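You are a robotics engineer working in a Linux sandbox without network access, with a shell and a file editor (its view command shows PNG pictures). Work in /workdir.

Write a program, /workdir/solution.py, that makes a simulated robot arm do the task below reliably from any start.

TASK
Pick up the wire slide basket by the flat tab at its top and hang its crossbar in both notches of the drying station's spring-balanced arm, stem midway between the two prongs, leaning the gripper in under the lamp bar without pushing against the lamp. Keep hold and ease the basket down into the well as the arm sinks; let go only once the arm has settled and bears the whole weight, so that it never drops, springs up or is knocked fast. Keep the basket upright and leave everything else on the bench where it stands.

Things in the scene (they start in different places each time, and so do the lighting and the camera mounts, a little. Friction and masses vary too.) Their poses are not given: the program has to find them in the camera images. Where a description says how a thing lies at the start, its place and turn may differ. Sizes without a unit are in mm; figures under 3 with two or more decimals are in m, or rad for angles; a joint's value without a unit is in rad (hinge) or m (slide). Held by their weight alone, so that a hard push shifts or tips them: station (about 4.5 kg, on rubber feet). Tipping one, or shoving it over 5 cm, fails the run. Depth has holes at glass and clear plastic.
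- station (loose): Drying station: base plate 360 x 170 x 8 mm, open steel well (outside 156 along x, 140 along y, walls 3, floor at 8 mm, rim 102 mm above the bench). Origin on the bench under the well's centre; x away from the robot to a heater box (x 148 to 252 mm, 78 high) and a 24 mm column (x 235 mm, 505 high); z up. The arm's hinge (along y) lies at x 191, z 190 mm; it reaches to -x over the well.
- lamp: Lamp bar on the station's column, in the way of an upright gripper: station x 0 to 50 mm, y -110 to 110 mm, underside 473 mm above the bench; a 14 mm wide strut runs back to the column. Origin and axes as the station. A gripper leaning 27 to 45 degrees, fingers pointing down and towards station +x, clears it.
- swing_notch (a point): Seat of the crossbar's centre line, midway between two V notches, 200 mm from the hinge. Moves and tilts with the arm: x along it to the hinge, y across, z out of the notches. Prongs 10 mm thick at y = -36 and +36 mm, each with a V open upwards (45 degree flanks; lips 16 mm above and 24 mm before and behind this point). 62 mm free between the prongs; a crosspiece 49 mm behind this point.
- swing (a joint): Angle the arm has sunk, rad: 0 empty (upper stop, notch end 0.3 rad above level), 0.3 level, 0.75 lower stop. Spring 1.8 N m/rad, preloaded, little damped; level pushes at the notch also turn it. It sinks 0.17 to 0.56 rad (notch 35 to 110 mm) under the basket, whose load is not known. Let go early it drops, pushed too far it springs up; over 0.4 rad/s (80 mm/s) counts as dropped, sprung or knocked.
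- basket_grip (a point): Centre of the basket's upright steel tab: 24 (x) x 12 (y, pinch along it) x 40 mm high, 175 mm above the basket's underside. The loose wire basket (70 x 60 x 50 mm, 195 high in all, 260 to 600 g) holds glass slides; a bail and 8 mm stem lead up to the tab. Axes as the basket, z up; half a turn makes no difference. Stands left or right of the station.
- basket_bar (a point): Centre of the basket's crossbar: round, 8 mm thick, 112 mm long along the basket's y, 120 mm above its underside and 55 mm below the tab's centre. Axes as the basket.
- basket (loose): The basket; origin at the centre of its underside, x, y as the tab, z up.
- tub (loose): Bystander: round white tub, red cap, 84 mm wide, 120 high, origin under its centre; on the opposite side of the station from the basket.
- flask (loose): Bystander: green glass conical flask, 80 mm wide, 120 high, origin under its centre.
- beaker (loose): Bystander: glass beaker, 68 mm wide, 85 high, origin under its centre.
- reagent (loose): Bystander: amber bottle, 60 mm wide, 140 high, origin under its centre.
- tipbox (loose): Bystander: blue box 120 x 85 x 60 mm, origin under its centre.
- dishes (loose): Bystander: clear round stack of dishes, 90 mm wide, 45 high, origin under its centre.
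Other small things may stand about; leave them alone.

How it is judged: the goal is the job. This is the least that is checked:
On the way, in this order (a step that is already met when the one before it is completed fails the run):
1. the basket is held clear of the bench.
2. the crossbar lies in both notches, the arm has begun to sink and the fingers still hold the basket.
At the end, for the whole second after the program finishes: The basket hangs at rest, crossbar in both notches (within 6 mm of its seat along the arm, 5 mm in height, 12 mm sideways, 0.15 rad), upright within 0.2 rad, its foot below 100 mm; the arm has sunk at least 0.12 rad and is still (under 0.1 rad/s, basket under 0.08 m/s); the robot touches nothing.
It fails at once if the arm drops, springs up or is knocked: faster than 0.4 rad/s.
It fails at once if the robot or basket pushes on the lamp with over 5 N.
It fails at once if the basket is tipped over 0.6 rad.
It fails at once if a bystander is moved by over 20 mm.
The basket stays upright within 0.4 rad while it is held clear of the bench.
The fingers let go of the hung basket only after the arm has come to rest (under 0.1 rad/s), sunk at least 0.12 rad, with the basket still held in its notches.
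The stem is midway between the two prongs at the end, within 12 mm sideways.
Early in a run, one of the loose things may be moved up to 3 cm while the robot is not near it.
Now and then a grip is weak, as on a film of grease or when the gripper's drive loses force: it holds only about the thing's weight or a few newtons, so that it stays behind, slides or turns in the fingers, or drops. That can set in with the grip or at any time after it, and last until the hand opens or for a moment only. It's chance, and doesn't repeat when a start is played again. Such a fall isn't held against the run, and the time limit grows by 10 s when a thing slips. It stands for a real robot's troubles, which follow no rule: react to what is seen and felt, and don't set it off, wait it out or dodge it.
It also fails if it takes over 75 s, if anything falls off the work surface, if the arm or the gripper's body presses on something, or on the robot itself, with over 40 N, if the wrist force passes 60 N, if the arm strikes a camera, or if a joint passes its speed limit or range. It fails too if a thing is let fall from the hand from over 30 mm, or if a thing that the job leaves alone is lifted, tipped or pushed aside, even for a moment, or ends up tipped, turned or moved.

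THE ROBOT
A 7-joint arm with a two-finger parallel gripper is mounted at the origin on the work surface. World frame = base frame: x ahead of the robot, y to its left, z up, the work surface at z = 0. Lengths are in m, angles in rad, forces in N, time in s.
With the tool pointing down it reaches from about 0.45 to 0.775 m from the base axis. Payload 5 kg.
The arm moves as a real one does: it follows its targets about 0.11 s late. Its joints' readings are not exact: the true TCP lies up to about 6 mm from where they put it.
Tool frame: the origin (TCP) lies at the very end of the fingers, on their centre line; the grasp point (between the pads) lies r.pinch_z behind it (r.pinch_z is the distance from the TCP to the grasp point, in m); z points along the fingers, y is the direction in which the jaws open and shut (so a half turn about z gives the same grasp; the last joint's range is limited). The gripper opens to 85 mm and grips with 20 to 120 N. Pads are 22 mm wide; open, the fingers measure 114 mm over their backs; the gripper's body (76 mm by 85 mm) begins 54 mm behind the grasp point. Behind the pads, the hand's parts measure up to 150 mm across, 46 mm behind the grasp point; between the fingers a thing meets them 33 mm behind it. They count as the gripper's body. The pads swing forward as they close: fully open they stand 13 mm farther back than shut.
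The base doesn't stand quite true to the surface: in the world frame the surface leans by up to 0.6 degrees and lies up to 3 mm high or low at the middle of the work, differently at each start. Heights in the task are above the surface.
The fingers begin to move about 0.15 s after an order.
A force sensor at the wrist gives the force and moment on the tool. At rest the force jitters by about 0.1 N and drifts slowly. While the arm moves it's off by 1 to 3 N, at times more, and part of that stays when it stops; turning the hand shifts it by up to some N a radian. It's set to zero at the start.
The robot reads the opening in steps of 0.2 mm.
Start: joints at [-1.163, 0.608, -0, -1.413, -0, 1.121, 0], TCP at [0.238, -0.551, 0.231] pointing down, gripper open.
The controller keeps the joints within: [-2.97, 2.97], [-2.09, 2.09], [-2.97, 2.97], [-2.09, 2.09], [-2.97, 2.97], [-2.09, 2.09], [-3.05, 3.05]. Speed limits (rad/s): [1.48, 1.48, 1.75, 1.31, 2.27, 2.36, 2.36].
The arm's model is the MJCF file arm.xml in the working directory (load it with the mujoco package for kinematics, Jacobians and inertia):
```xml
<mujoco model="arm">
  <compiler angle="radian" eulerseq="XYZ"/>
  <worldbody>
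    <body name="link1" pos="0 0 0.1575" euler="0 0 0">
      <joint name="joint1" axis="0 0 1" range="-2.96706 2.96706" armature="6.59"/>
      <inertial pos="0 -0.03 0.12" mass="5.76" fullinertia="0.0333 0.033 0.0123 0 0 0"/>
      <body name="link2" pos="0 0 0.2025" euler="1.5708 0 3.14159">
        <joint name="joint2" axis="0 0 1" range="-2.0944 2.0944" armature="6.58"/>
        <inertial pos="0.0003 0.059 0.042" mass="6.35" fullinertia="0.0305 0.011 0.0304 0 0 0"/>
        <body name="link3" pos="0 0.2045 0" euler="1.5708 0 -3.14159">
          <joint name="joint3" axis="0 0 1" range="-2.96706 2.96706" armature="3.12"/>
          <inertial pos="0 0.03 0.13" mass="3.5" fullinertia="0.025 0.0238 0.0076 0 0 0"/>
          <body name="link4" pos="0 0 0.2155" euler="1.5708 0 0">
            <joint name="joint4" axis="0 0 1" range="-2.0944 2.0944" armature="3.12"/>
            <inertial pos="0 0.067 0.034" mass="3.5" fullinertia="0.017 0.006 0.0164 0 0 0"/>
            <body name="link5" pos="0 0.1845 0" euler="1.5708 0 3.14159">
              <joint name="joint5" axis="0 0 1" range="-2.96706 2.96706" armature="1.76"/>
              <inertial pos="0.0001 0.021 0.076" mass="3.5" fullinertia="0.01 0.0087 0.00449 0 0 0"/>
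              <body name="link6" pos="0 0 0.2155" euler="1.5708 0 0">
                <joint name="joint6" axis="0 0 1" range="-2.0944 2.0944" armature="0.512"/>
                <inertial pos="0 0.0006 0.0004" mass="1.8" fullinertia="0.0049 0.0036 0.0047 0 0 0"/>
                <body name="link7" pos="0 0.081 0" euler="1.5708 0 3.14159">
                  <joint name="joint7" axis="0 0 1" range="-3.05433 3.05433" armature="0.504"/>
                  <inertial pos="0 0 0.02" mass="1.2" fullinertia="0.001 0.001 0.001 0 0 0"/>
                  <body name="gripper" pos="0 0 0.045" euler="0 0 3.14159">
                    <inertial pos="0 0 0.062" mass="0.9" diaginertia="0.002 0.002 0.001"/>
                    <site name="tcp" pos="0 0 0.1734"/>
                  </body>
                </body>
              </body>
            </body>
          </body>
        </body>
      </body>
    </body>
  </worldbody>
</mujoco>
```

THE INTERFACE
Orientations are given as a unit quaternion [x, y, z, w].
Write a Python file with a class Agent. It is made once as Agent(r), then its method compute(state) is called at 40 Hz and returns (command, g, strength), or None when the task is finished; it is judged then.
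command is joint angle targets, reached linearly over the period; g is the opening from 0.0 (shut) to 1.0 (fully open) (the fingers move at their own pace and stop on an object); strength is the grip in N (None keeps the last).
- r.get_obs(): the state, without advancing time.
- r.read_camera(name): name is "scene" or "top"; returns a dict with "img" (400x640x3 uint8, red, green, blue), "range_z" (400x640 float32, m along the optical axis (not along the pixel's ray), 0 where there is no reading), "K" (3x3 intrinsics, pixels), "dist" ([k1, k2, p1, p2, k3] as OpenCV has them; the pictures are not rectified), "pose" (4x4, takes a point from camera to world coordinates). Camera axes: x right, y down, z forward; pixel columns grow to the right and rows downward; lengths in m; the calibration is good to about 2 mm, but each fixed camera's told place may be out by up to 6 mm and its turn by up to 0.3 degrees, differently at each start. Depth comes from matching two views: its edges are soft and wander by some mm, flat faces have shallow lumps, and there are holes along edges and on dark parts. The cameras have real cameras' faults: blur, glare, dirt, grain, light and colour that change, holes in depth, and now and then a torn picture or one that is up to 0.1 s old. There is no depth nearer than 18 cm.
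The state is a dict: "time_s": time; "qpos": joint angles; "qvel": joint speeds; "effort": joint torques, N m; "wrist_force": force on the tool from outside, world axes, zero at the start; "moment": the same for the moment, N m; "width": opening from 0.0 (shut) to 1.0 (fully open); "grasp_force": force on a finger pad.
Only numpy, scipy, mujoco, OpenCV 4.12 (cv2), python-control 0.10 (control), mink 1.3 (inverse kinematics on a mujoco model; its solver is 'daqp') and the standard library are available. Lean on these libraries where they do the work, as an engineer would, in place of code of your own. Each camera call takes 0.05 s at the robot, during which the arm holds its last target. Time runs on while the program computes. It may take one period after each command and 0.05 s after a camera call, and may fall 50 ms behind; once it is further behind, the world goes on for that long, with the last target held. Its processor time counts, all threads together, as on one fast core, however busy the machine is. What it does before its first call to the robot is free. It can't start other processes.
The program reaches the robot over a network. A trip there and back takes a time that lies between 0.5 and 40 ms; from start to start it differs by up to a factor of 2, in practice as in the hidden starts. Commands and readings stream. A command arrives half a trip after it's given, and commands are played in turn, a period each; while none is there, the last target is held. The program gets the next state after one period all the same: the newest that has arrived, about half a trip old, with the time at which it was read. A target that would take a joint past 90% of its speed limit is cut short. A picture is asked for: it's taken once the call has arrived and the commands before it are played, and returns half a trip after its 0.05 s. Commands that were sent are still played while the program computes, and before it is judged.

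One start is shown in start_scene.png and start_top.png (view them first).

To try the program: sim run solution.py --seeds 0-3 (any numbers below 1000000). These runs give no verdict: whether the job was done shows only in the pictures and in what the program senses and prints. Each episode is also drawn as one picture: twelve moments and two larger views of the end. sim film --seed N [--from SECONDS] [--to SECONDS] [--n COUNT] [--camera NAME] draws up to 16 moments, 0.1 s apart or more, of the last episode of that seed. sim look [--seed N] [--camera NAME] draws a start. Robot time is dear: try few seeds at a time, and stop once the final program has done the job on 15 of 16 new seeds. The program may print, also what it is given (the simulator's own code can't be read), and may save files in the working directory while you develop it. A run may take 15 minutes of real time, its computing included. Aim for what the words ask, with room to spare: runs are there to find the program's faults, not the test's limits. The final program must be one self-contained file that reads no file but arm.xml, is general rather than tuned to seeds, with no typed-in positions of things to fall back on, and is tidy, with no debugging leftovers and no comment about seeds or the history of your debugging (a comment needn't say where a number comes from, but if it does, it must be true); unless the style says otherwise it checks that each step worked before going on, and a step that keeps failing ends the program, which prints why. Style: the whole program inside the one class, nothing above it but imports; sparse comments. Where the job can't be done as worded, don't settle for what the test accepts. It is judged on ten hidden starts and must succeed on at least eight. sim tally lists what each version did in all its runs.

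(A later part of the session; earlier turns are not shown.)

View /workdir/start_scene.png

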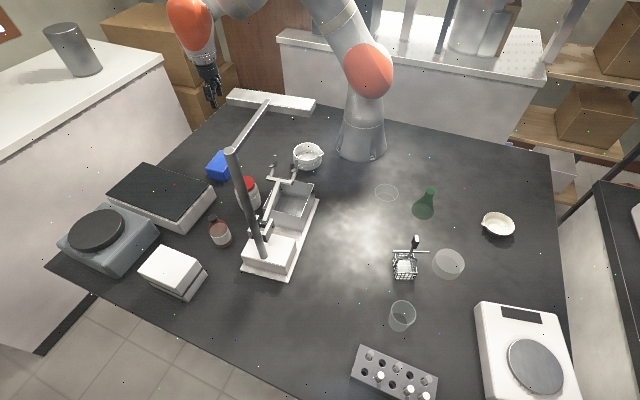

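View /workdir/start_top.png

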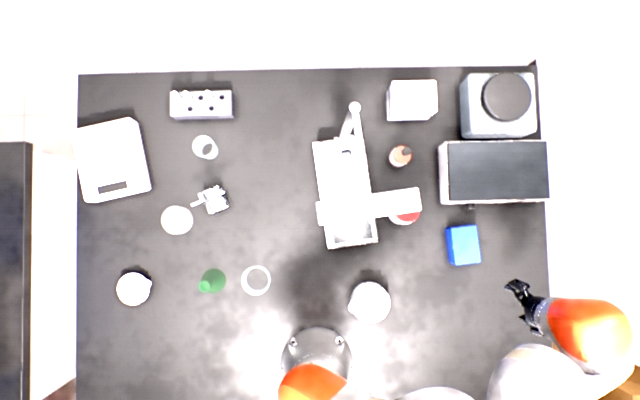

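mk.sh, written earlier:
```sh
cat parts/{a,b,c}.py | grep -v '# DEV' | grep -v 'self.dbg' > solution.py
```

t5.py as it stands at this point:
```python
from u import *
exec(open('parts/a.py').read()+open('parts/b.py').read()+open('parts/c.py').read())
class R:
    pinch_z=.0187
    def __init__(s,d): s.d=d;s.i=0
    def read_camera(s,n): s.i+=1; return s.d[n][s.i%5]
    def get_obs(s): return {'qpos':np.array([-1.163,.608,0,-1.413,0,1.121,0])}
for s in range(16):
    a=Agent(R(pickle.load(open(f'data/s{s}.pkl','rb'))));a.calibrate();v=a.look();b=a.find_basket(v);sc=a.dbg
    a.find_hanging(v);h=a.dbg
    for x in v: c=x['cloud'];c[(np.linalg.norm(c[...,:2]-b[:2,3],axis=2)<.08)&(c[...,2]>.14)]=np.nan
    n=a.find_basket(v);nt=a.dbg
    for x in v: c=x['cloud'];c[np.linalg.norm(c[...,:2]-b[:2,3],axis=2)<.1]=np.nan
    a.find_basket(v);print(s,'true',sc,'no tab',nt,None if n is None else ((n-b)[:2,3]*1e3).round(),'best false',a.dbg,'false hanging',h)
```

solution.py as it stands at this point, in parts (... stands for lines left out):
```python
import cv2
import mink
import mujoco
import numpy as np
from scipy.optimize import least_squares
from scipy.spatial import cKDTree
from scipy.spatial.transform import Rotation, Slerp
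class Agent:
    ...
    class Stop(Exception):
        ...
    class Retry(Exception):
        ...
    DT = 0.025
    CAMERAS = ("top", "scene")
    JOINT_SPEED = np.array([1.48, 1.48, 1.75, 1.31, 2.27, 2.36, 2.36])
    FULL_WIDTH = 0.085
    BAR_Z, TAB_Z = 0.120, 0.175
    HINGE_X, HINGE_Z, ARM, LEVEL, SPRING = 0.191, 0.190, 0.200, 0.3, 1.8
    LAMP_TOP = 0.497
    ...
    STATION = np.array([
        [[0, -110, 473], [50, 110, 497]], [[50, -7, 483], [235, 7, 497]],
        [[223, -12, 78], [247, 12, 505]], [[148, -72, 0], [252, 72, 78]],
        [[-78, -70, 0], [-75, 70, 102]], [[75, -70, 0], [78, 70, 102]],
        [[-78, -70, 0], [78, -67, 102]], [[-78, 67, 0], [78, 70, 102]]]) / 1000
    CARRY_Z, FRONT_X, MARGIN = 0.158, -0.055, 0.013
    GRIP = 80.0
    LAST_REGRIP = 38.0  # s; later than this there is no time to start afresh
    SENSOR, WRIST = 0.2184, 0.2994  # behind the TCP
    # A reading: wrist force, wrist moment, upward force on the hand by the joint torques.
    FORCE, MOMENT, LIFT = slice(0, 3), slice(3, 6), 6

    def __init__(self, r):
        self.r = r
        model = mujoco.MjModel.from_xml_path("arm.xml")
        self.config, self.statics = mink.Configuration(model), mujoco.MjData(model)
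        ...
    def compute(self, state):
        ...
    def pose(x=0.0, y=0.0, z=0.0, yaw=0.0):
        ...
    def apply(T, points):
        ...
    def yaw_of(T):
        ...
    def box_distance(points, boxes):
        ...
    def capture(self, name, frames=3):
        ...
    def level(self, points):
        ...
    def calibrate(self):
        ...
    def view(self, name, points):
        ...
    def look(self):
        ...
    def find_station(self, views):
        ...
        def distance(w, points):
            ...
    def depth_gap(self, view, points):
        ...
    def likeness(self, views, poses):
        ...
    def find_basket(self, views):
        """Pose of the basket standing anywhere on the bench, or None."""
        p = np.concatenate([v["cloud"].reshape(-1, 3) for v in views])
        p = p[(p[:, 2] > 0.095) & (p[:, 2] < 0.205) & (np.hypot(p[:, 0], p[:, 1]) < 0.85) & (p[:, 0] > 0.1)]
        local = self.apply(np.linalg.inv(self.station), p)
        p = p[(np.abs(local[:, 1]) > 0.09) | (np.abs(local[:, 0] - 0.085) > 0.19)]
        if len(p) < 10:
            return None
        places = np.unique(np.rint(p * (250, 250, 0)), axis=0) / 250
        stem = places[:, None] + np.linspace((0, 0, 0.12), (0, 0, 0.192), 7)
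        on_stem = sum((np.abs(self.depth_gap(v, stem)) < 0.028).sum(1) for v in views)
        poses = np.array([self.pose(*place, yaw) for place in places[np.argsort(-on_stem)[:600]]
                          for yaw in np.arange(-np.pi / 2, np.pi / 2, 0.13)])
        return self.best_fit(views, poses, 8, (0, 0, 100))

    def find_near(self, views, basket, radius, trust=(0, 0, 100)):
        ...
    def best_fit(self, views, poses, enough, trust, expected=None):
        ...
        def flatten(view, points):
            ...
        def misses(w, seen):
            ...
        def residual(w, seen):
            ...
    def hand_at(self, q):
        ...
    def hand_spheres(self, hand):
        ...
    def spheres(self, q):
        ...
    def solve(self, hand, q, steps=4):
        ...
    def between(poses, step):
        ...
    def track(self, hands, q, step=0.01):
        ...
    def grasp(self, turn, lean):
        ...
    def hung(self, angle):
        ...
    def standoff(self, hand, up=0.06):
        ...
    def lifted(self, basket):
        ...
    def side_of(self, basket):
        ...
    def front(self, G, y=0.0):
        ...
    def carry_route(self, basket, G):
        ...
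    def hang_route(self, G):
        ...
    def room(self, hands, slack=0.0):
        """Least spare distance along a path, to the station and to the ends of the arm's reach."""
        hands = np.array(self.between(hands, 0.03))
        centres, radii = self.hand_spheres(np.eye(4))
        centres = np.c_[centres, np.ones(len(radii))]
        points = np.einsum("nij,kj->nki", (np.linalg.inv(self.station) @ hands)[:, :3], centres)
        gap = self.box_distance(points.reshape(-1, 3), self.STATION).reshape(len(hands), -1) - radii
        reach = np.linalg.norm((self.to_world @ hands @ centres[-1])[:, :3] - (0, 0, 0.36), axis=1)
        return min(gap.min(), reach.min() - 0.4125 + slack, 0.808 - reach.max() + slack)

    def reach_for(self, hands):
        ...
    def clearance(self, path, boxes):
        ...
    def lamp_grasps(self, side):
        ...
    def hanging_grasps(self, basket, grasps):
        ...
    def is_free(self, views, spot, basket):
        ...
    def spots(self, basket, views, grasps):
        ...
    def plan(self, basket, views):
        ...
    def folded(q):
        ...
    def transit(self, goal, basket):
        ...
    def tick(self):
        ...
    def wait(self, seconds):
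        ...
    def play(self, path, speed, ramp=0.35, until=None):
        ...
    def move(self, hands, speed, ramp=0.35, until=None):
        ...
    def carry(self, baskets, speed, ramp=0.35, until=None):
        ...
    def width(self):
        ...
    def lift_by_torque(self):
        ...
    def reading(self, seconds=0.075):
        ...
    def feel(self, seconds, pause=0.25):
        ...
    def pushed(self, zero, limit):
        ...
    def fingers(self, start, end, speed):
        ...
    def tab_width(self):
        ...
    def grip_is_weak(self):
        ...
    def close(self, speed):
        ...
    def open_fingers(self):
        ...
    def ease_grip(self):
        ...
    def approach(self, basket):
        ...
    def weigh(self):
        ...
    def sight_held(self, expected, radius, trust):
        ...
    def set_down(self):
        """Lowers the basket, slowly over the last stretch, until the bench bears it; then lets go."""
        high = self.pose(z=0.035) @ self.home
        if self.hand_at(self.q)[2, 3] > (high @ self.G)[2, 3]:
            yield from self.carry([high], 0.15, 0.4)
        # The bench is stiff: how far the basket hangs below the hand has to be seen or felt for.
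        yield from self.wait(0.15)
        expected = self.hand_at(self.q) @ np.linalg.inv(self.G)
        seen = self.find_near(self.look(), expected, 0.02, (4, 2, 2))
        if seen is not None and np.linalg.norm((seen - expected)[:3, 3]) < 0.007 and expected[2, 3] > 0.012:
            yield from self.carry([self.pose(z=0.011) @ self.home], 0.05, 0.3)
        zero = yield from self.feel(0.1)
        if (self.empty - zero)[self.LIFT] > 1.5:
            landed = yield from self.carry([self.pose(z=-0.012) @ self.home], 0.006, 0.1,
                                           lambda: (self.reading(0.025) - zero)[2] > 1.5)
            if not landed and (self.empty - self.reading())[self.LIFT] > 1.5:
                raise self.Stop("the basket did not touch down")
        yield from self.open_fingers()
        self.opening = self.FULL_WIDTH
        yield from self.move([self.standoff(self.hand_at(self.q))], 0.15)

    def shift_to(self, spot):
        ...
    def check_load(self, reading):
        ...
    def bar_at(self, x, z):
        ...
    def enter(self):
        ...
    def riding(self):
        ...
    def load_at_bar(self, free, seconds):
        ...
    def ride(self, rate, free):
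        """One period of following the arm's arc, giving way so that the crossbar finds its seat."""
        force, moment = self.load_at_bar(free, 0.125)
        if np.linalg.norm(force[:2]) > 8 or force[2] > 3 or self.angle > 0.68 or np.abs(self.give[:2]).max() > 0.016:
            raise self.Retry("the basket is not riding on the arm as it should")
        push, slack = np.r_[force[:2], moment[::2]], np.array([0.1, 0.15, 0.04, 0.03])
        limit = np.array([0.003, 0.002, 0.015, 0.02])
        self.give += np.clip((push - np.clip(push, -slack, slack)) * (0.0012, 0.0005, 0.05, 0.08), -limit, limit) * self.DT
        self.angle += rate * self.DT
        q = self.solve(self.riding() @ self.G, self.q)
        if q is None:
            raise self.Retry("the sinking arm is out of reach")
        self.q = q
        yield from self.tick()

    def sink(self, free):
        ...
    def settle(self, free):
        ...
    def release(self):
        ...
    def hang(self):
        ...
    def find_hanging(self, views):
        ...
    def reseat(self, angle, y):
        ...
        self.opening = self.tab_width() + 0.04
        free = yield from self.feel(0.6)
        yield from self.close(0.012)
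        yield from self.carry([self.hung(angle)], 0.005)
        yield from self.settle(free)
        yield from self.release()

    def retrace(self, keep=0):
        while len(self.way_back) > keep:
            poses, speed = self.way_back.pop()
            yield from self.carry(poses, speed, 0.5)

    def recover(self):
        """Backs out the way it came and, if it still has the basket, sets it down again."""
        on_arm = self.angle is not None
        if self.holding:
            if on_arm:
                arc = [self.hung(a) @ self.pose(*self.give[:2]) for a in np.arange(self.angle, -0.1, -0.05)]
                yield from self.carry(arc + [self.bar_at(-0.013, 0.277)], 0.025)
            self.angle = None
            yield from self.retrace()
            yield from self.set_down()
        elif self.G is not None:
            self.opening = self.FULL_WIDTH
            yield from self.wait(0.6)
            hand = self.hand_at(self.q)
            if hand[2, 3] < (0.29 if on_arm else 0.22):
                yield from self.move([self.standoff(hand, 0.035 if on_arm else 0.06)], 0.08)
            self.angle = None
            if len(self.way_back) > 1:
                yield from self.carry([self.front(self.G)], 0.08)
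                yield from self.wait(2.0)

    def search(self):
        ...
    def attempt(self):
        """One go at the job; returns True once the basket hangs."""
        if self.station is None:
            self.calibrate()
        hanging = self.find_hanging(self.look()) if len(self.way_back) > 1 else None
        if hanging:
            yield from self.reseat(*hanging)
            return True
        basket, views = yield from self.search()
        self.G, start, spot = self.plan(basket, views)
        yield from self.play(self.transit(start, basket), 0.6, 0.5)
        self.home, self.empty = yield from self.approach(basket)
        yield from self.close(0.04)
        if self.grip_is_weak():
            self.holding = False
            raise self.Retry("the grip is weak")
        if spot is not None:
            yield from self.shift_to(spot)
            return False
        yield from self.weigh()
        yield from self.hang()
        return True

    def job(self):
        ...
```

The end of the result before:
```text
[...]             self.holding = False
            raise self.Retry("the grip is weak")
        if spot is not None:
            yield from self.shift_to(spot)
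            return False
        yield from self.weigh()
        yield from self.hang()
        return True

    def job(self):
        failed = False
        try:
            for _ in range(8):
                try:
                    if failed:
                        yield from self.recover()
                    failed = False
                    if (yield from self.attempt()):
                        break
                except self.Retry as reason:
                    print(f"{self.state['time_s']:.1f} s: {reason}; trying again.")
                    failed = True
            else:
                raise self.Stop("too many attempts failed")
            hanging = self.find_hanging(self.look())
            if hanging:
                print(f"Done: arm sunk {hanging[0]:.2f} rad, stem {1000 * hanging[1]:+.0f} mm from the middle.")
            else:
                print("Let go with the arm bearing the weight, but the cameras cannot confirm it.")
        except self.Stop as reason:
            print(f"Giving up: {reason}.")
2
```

```bash
cd /workdir; python - <<'E'
def sub(s,a,b):
    assert a in s,a
    return s.replace(a,b)
s=open('parts/c.py').read()
s=sub(s,"    def retrace(self, keep=0):\n        while len(self.way_back) > keep:","    def retrace(self):\n        while self.way_back:")
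s=sub(s,"high = self.pose(z=0.035) @ self.home","high = self.pose(z=0.04) @ self.home")
s=sub(s,"        self.give += np.clip((push - np.clip(push, -slack, slack)) * (0.0012, 0.0005, 0.05, 0.08), -limit, limit) * self.DT\n","        self.give += np.clip(gain * (push - np.clip(push, -slack, slack)), -limit, limit) * self.DT\n")
s=sub(s,"        limit = np.array([0.003, 0.002, 0.015, 0.02])","        gain, limit = np.array([0.0012, 0.0005, 0.05, 0.08]), np.array([0.003, 0.002, 0.015, 0.02])")
s=sub(s,"        hanging = self.find_hanging(self.look()) if len(self.way_back) > 1 else None","        hanging = self.find_hanging(self.look()) if self.at_prongs() else None")
s=sub(s,"            if len(self.way_back) > 1:\n","            if self.at_prongs():\n")
s=sub(s,"    def retrace(","    def at_prongs(self):\n        return len(self.way_back) > 1\n\n    def retrace(")
open('parts/c.py','w').write(s)
s=open('parts/a.py').read()
s=sub(s,"poses, 8, (0, 0, 100)","poses, 6, (0, 0, 100)")
open('parts/a.py','w').write(s)
s=open('parts/b.py').read()
s=sub(s,'''        reach = np.linalg.norm((self.to_world @ hands @ centres[-1])[:, :3] - (0, 0, 0.36), axis=1)
        return min(gap.min(), reach.min() - 0.4125 + slack, 0.808 - reach.max() + slack)''','''        reach = np.linalg.norm((self.to_world @ hands @ centres[-1])[:, :3] - self.SHOULDER, axis=1)
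        return min(gap.min(), reach.min() - self.REACH[0] + slack, self.REACH[1] - reach.max() + slack)''')
open('parts/b.py','w').write(s)
s=open('parts/a.py').read()
s=sub(s,"    # A reading:","    SHOULDER, REACH = (0, 0, 0.36), (0.4125, 0.808)  # the wrist's distance, elbow folded and stretched\n    # A reading:")
open('parts/a.py','w').write(s)
E
bash mk.sh; awk 'length>120' solution.py; sed -n 268,585p solution.py
```

```bash
cd /workdir; sim run solution.py --seeds 100-107
```

```text
        return [self.front(G), self.station @ self.pose(-0.005, 0, self.CARRY_Z)] + [self.hung(a) for a in (0, 0.3, 0.6)]

        seen = []
        for v in views:
            p = v["cloud"].reshape(-1, 3) - place
            keep = (p[:, 2] > 0.092) & (p[:, 2] < 0.21) & (np.hypot(p[:, 0], p[:, 1]) < 0.08)
            # Thin parts blend with what lies behind them and read too deep.
            seen.append(flatten(v, p[keep] + place) - (0, 0, 0.12 * 0.008))
        w = np.r_[place, self.yaw_of(start)]
        for gate in (0.016, 0.012):
            close = [p[d < gate] for p, d in zip(seen, misses(w, seen))]
            w = least_squares(residual, w, args=(close,), x_scale=(0.001, 0.001, 0.001, 0.02),
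                              loss="soft_l1", f_scale=0.006, ftol=1e-5).x
        return self.pose(*w)

    # ---- kinematics ----

    def hand_at(self, q):
        self.config.update(np.asarray(q, float))
        return np.linalg.inv(self.to_world) @ self.config.get_transform_frame_to_world("tcp", "site").as_matrix()

    def hand_spheres(self, hand):
        """Spheres round the fingers, the gripper's body, the flange and the wrist."""
        local = np.array([(0, y, -back, radius) for ys, back, radius in (
            ((-0.035, 0.035), 0.015, 0.018), ((-0.04, 0.04), 0.04, 0.02), ((-0.05, 0.05), 0.065, 0.025),
            ((-0.01, 0.01), 0.095, 0.04), ((-0.01, 0.01), 0.125, 0.04), ((0,), 0.155, 0.043),
            ((0,), 0.185, 0.05), ((0,), 0.218, 0.06), ((0,), self.WRIST, 0.08)) for y in ys])
        return self.apply(hand, local[:, :3]), local[:, 3]

    def spheres(self, q):
        centres, radii = self.hand_spheres(self.hand_at(q))
        shoulder, elbow, wrist = (self.config.data.body(n).xpos for n in ("link2", "link4", "link6"))
        links = np.concatenate([np.linspace((0, 0, 0), shoulder, 5), np.linspace(shoulder, elbow, 7),
                                np.linspace(elbow, wrist, 7)])
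        sizes = np.r_[np.full(5, 0.12), np.full(7, 0.11), np.linspace(0.10, 0.075, 7)]
        return np.r_[centres, self.apply(np.linalg.inv(self.to_world), links)], np.r_[radii, sizes]

    def solve(self, hand, q, steps=4):
        """Joint angles near q that put the tool at this pose, or None."""
        target = self.to_world @ hand
        self.tcp_task.set_target(mink.SE3.from_matrix(target))
        self.config.update(np.asarray(q, float))
        for _ in range(steps):
            dq = mink.solve_ik(self.config, [self.tcp_task], 1.0, "daqp", damping=2e-5, limits=self.limits)
            self.config.integrate_inplace(dq, 1.0)
            error = self.tcp_task.compute_error(self.config)
            if np.linalg.norm(error) < 5e-5:
                break
        good = np.linalg.norm(error[:3]) < 0.001 and np.linalg.norm(error[3:]) < 0.005
        return self.config.q if good else None

    @staticmethod
    def between(poses, step):
        """Poses along the straight lines through the given ones."""
        out = [poses[0]]
        for a, b in zip(poses, poses[1:]):
            turns = Rotation.from_matrix([a[:3, :3], b[:3, :3]])
            length = np.linalg.norm(b[:3, 3] - a[:3, 3]) + 0.2 * (turns[0].inv() * turns[1]).magnitude()
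            share = np.linspace(0, 1, int(length / step) + 2)[1:]
            line = a + share[:, None, None] * (b - a)
            line[:, :3, :3] = Slerp([0, 1], turns)(share).as_matrix()
            out.extend(line)
        return out

    def track(self, hands, q, step=0.01):
        """Joint path through the tool poses, starting from q, or None."""
        path = [q]
        for hand in self.between(hands, step):
            q = self.solve(hand, q, 12)
            if q is None or np.abs(q - path[-1]).max() > 40 * step:
                return None
            path.append(q)
        return np.array(path)

    # ---- planning ----

    def grasp(self, turn, lean):
        """Tool pose in the basket's frame: fingers lean towards +x turned by `turn`."""
        tilt = self.pose()
        tilt[:3, :3] = Rotation.from_euler("y", np.pi - lean).as_matrix()
        return self.pose(z=self.TAB_Z + 0.003, yaw=turn) @ tilt @ self.pose(z=self.r.pinch_z)

    def hung(self, angle):
        """Pose of the basket on the arm sunk by this angle; below zero, straight above the notches."""
        slope = max(angle, 0) - self.LEVEL
        height = self.HINGE_Z - self.ARM * (np.sin(slope) + min(angle, 0))
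        return self.station @ self.pose(self.HINGE_X - self.ARM * np.cos(slope), 0, height - self.BAR_Z)

    def standoff(self, hand, up=0.06):
        return self.pose(z=up) @ hand @ self.pose(z=-0.035)

    def lifted(self, basket):
        return self.pose(basket[0, 3], basket[1, 3], self.CARRY_Z, self.yaw_of(basket))

    def side_of(self, basket):
        return np.sign(self.apply(np.linalg.inv(self.station), basket[:3, 3])[1])

    def front(self, G, y=0.0):
        """Basket pose before the prongs, turned so that a sideways wrist stays far enough out."""
        return self.station @ self.pose(self.FRONT_X, y, self.CARRY_Z, 0.2 * G[1, 2])

    def carry_route(self, basket, G):
        """Basket poses up from the bench and round to the front of the prongs."""
        x, y = self.apply(np.linalg.inv(self.station), basket[:3, 3])[:2]
        corner = [self.front(G, y)] if x > self.FRONT_X else []
        return [basket, self.lifted(basket)] + corner + [self.front(G)]

    def hang_route(self, G):
        return [self.front(G), self.station @ self.pose(-0.005, 0, self.CARRY_Z)] + [self.hung(a) for a in (0, 0.3, 0.6)]

    def room(self, hands, slack=0.0):
        """Least spare distance along a path, to the station and to the ends of the arm's reach."""
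        hands = np.array(self.between(hands, 0.03))
        centres, radii = self.hand_spheres(np.eye(4))
        centres = np.c_[centres, np.ones(len(radii))]
        points = np.einsum("nij,kj->nki", (np.linalg.inv(self.station) @ hands)[:, :3], centres)
        gap = self.box_distance(points.reshape(-1, 3), self.STATION).reshape(len(hands), -1) - radii
        reach = np.linalg.norm((self.to_world @ hands @ centres[-1])[:, :3] - self.SHOULDER, axis=1)
        return min(gap.min(), reach.min() - self.REACH[0] + slack, self.REACH[1] - reach.max() + slack)

    def reach_for(self, hands):
        """(start configuration, half turn or none) to run through the tool poses, or None."""
        found = []
        wrist = self.apply(hands[0], np.array([0, 0, -self.WRIST]))
        bearing = np.arctan2(wrist[1], wrist[0])
        across = hands[0][:2, 2] @ (-np.sin(bearing), np.cos(bearing))
        for swivel, twist in ((0.0, across), (across, 0.0)):
            seed = [bearing - 0.4 * swivel, 0.6, swivel, -1.5, twist, 0.8 + abs(across), 0]
            flip = self.pose(yaw=np.pi * (self.hand_at(seed)[:3, 1] @ hands[0][:3, 1] < 0))
            q = self.solve(hands[0] @ flip, seed, 25)
            path = None if q is None else self.track([h @ flip for h in hands], q, 0.03)
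            if path is None or self.clearance(path[::2], self.STATION) < 0.004:
                continue
            bend = np.abs(path[:, 5])
            strain = max(bend.max() - 1.9, 0) + max(0.25 - bend.min(), 0)
            found.append((np.abs(np.diff(path, axis=0)).sum() + abs(q[2]) + 20 * strain, q, flip))
        return min(found, key=lambda f: f[0])[1:] if found else None

    def clearance(self, path, boxes):
        to_station = np.linalg.inv(self.station)
        return min((self.box_distance(self.apply(to_station, c), boxes) - r).min()
                   for c, r in map(self.spheres, path))

    def lamp_grasps(self, side):
        """Sets of (grasp, spare distance) with room under the lamp, in order of preference.

        The tab is pinched flat, leaning forward, wherever the elbow can fold enough for that.
        At a station too near the base it is pinched by its edges, leaning in from the side.
        """
        flat = [self.grasp(0.0, lean) for lean in np.radians(np.arange(20, 41, 1.5))]
        edge = [self.grasp(-side * np.pi / 2, lean) for lean in np.radians([63, 66, 69])]
        rated = [[(G, self.room([T @ G for T in self.hang_route(G)])) for G in kind] for kind in (flat, edge)]
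        tiers = [[item for item in kind if item[1] > margin]
                 for margin in (self.MARGIN, self.MARGIN / 3) for kind in rated]
        return [tier for tier in tiers if tier]

    def hanging_grasps(self, basket, grasps):
        """Those grasps that also have room to fetch the basket, with their paths, the best first."""
        ranked = []
        for G, spare in grasps:
            hands = [self.standoff(basket @ G)] + [T @ G for T in self.carry_route(basket, G)]
            fetch = self.room(hands, 0.009)
            if fetch > min(spare - 1e-6, self.MARGIN):
                merit = min(spare, fetch + 0.005, 0.028) - 0.001 * G[2, 2]
                ranked.append((merit, G, hands + [T @ G for T in self.hang_route(G)]))
        return [item[1:] for item in sorted(ranked, key=lambda item: -item[0])]

    def is_free(self, views, spot, basket):
        """Whether bare bench is seen all round the spot, the basket's own place aside."""
        disc = np.mgrid[-0.08:0.081:0.008, -0.08:0.081:0.008, 0:1].reshape(3, -1).T
        disc = disc[np.linalg.norm(disc, axis=1) < 0.08] + spot[:3, 3]
        bare = np.any([np.abs(self.depth_gap(v, disc)) < 0.008 for v in views], 0)
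        return np.mean(bare | (np.linalg.norm(disc - basket[:3, 3], axis=1) < 0.065)) > 0.97

    def spots(self, basket, views, grasps):
        """Free places on the bench from which the basket can be hung, the nearest first."""
        side = self.side_of(basket)
        places = [self.station @ self.pose(x, side * y) for x in (-0.08, -0.02, 0.04, 0.1) for y in (0.2, 0.26, 0.32)]
        places.sort(key=lambda T: np.linalg.norm(T[:3, 3] - basket[:3, 3]))
        places.insert(0, self.pose(*basket[:3, 3], self.yaw_of(self.station)))
        for place in (T for T in places if self.is_free(views, T, basket)):
            for turn in (0.0, 0.4 * side, 0.8 * side, -0.4 * side):
                spot = place @ self.pose(yaw=turn)
                # The spot must still serve if the basket lands a little off it.
                nearby = (spot @ self.pose(x, y) for x in (-0.01, 0.01) for y in (-0.01, 0.01))
                onward = self.hanging_grasps(spot, grasps)
                if onward and all(self.hanging_grasps(T, grasps) for T in nearby) and self.reach_for(onward[0][1]):
                    yield spot

    def plan(self, basket, views):
        """Returns (grasp, start configuration, spot); a spot means: set down there and regrip."""
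        side = self.side_of(basket)
        movers = [self.grasp(0.0, lean) for lean in np.radians([15, 0, 30, 42, -15])]
        movers += [self.grasp(-side * np.pi / 2, lean) for lean in np.radians([30, 45])]
        movers = [G for G in movers if self.room([basket @ G, self.lifted(basket) @ G], 0.005) > self.MARGIN]
        for grasps in self.lamp_grasps(side):
            for G, hands in self.hanging_grasps(basket, grasps)[:3]:
                found = self.reach_for(hands)
                if found:
                    return G @ found[1], found[0], None
            for spot in self.spots(basket, views, grasps) if movers else ():
                for G in movers:
                    hands = [T @ G for T in (basket, self.lifted(basket), self.lifted(spot), spot)]
                    hands = [self.standoff(hands[0])] + hands + [self.standoff(hands[-1])]
                    found = self.room(hands, 0.005) > self.MARGIN and self.reach_for(hands)
                    if found:
                        return G @ found[1], found[0], spot
        raise self.Stop("no grasp leaves room to reach both the basket and the notches")

    @staticmethod
    def folded(q):
        """The arm drawn in over its base, hand down, facing the same way."""
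        return np.array([q[0] + 0.4 * q[2], -0.1, 0, -1.95, 0, 1.29, q[6]])

    def transit(self, goal, basket):
        """Joint path of the empty hand to the goal, clear of the station and the basket."""
        at = self.apply(np.linalg.inv(self.station), basket[:3, 3])
        boxes = np.r_[self.STATION, [[(-0.03, -0.045, 0.1), (0.2, 0.045, 0.28)],
                                     [at + (-0.02, -0.02, 0), at + (0.02, 0.02, 0.195)]]]
        best = (0.008, None)
        outward = np.eye(7)[0] * 0.4 * self.side_of(basket)
        folded = [self.folded(self.q), self.folded(goal)]
        above = goal - (0, 0.25, 0, 0, 0, 0, 0)
        for via in ([], [above], folded[1:], folded, folded + [above],
                    [folded[0], folded[1] + outward, above + outward]):
            corners = [self.q] + via + [goal]
            path = np.concatenate([np.linspace(a, b, int(np.abs(b - a).max() / 0.06) + 2)
                                   for a, b in zip(corners, corners[1:])])
            lowest = min((c[:, 2] - r).min() for c, r in (self.hand_spheres(self.hand_at(q)) for q in path))
            spare = min(self.clearance(path, boxes), lowest - 0.15)
            if spare > min(0.04, self.clearance([goal, self.q], boxes) - 0.004):
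                return path
            best = max(best, (spare, path), key=lambda item: item[0])
        if best[1] is None:
            raise self.Stop("no free way to the basket")
        return best[1]

    # ---- motion and touch ----

    def tick(self):
        yield
        if self.holding and self.width() < 0.006:
            self.holding = False
            raise self.Retry("the basket slipped out of the fingers")

    def wait(self, seconds):
        for _ in range(round(seconds / self.DT)):
            yield from self.tick()

    def play(self, path, speed, ramp=0.35, until=None):
        """Runs along a joint path; returns True if `until` cut it short."""
        points = np.array([self.hand_at(q)[:3, 3] for q in path])
        turns = (np.abs(np.diff(path, axis=0)) / self.JOINT_SPEED).max(1) / min(0.65, 2.5 * speed + 0.1)
        spans = np.maximum(np.linalg.norm(np.diff(points, axis=0), axis=1) / speed, turns)
        times = np.r_[0, np.cumsum(spans + 1e-6)]
        window = np.hanning(round(ramp / self.DT) + 2)[1:-1]
        clock = np.arange(1 - len(window), times[-1] / self.DT + len(window)) * self.DT
        smooth = [np.convolve(np.interp(clock, times, joint), window / window.sum(), "valid") for joint in path.T]
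        for q in np.transpose(smooth):
            if until and until():
                # The targets run ahead of the arm: draw them back to where it is.
                for self.q in np.linspace(self.q, self.state["qpos"], 2 + round(speed / 0.02))[1:]:
                    yield from self.tick()
                return True
            self.q = q
            yield from self.tick()
        return False

    def move(self, hands, speed, ramp=0.35, until=None):
        path = self.track([self.hand_at(self.q)] + list(hands), self.q)
        if path is None:
            raise self.Retry("a move is out of reach")
        return (yield from self.play(path, speed, ramp, until))

    def carry(self, baskets, speed, ramp=0.35, until=None):
        return (yield from self.move([T @ self.G for T in baskets], speed, ramp, until))

    def width(self):
        return self.state["width"] * self.FULL_WIDTH

    def lift_by_torque(self):
        """Upward force on the hand by the joint torques; at rest far steadier than the wrist sensor."""
        model, data = self.config.model, self.statics
        data.qpos[:] = self.state["qpos"]
        mujoco.mj_forward(model, data)
        tcp = data.site("tcp")
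        crossbar = tcp.xpos - self.r.pinch_z * tcp.xmat[2::3] - (0, 0, self.TAB_Z - self.BAR_Z)
        jacobian = np.zeros((3, model.nv))
        mujoco.mj_jac(model, data, jacobian, None, crossbar, model.body("gripper").id)
        return np.linalg.lstsq(jacobian.T, data.qfrc_bias - self.state["effort"], rcond=None)[0][2]

    def reading(self, seconds=0.075):
        """Recent mean reading, with the force in the station's axes and the moment in the tool's."""
        mean = np.mean(self.readings[-round(seconds / self.DT):], 0)
        tool = self.hand_at(self.state["qpos"])[:3, :3]
        return np.r_[mean[self.FORCE] @ self.station[:3, :3], mean[self.MOMENT] @ tool, mean[self.LIFT]]

    def feel(self, seconds, pause=0.25):
        yield from self.wait(pause + seconds)
        return self.reading(seconds)

    def pushed(self, zero, limit):
        return lambda: np.linalg.norm((self.reading() - zero)[self.FORCE]) > limit

    def fingers(self, start, end, speed):
        for self.opening in np.linspace(start, end, int(abs(end - start) / speed / self.DT) + 2):
            yield from self.tick()

    def tab_width(self):
        return 0.012 + 0.012 * abs(self.G[0, 1])

    def grip_is_weak(self):
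        return self.state["grasp_force"] < self.GRIP / 2

    def close(self, speed):
        """Pinches the tab and checks its width."""
        yield from self.fingers(self.opening, self.tab_width() + 0.022, 0.1)
        yield from self.fingers(self.opening, self.tab_width() - 0.003, speed)
        self.opening = 0.0
```

```text
seed 100: ran (51.9 s, 2.63 s of it while the program computed)
  peaks (forces smoothed over 0.04 s; joint_speed as a share of its limit): {'wrist_N': 6.24, 'joint_speed': 0.65}
  printed:
    13.9 s: the basket slipped out of the fingers; trying again.
    46.5 s: let go with -0.07 N of 4.77 N left on the hand.
    Done: arm sunk 0.42 rad, stem -0 mm from the middle.
seed 101: ran (47.38 s, 8.45 s of it while the program computed)
  peaks (forces smoothed over 0.04 s; joint_speed as a share of its limit): {'wrist_N': 3.98, 'joint_speed': 0.64}
  printed:
    3.6 s: the basket is no longer where it was; trying again.
    9.6 s: the basket is no longer where it was; trying again.
    15.2 s: the basket is no longer where it was; trying again.
    21.2 s: the basket is no longer where it was; trying again.
    27.0 s: the basket is no longer where it was; trying again.
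    33.7 s: the basket is no longer where it was; trying again.
    39.8 s: the basket is no longer where it was; trying again.
    45.4 s: the basket is no longer where it was; trying again.
    Giving up: too many attempts failed.
seed 102: ran (42.38 s, 2.46 s of it while the program computed)
  peaks (forces smoothed over 0.04 s; joint_speed as a share of its limit): {'wrist_N': 5.0, 'joint_speed': 0.65}
  printed:
    The basket is not where the fingers expected it; looking again.
    37.0 s: let go with +0.02 N of 3.55 N left on the hand.
    Done: arm sunk 0.29 rad, stem +2 mm from the middle.
seed 103: ran (56.56 s, 2.66 s of it while the program computed)
  peaks (forces smoothed over 0.04 s; joint_speed as a share of its limit): {'wrist_N': 7.8, 'joint_speed': 0.65}
  printed:
    51.2 s: let go with -0.01 N of 4.10 N left on the hand.
    Done: arm sunk 0.36 rad, stem +2 mm from the middle.
seed 104: ran (53.44 s, 2.77 s of it while the program computed)
  peaks (forces smoothed over 0.04 s; joint_speed as a share of its limit): {'wrist_N': 13.75, 'joint_speed': 0.65}
  printed:
    48.1 s: let go with +0.09 N of 3.52 N left on the hand.
    Done: arm sunk 0.27 rad, stem -0 mm from the middle.
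seed 105: ran (36.64 s, 1.35 s of it while the program computed)
  peaks (forces smoothed over 0.04 s; joint_speed as a share of its limit): {'wrist_N': 5.7, 'joint_speed': 0.62}
  printed:
    31.3 s: let go with -0.01 N of 4.25 N left on the hand.
    Done: arm sunk 0.35 rad, stem +2 mm from the middle.
seed 106: ran (52.68 s, 2.4 s of it while the program computed)
  peaks (forces smoothed over 0.04 s; joint_speed as a share of its limit): {'wrist_N': 9.38, 'joint_speed': 0.65}
  printed:
    47.3 s: let go with -0.07 N of 3.66 N left on the hand.
    Done: arm sunk 0.27 rad, stem +0 mm from the middle.
seed 107: ran (53.28 s, 2.28 s of it while the program computed)
  peaks (forces smoothed over 0.04 s; joint_speed as a share of its limit): {'wrist_N': 11.92, 'joint_speed': 0.64}
  printed:
    47.9 s: let go with -0.08 N of 2.73 N left on the hand.
    Done: arm sunk 0.19 rad, stem -1 mm from the middle.
seed 100 drawn, picture: /workdir/pics/film_58_100.png
seed 101 drawn, picture: /workdir/pics/film_58_101.png
seed 102 drawn, picture: /workdir/pics/film_58_102.png
seed 103 drawn, picture: /workdir/pics/film_58_103.png
seed 104 drawn, picture: /workdir/pics/film_58_104.png
seed 105 drawn, picture: /workdir/pics/film_58_105.png
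seed 106 drawn, picture: /workdir/pics/film_58_106.png
seed 107 drawn, picture: /workdir/pics/film_58_107.png
8 run
```

View /workdir/pics/film_58_101.png

View /workdir/pics/film_58_100.png

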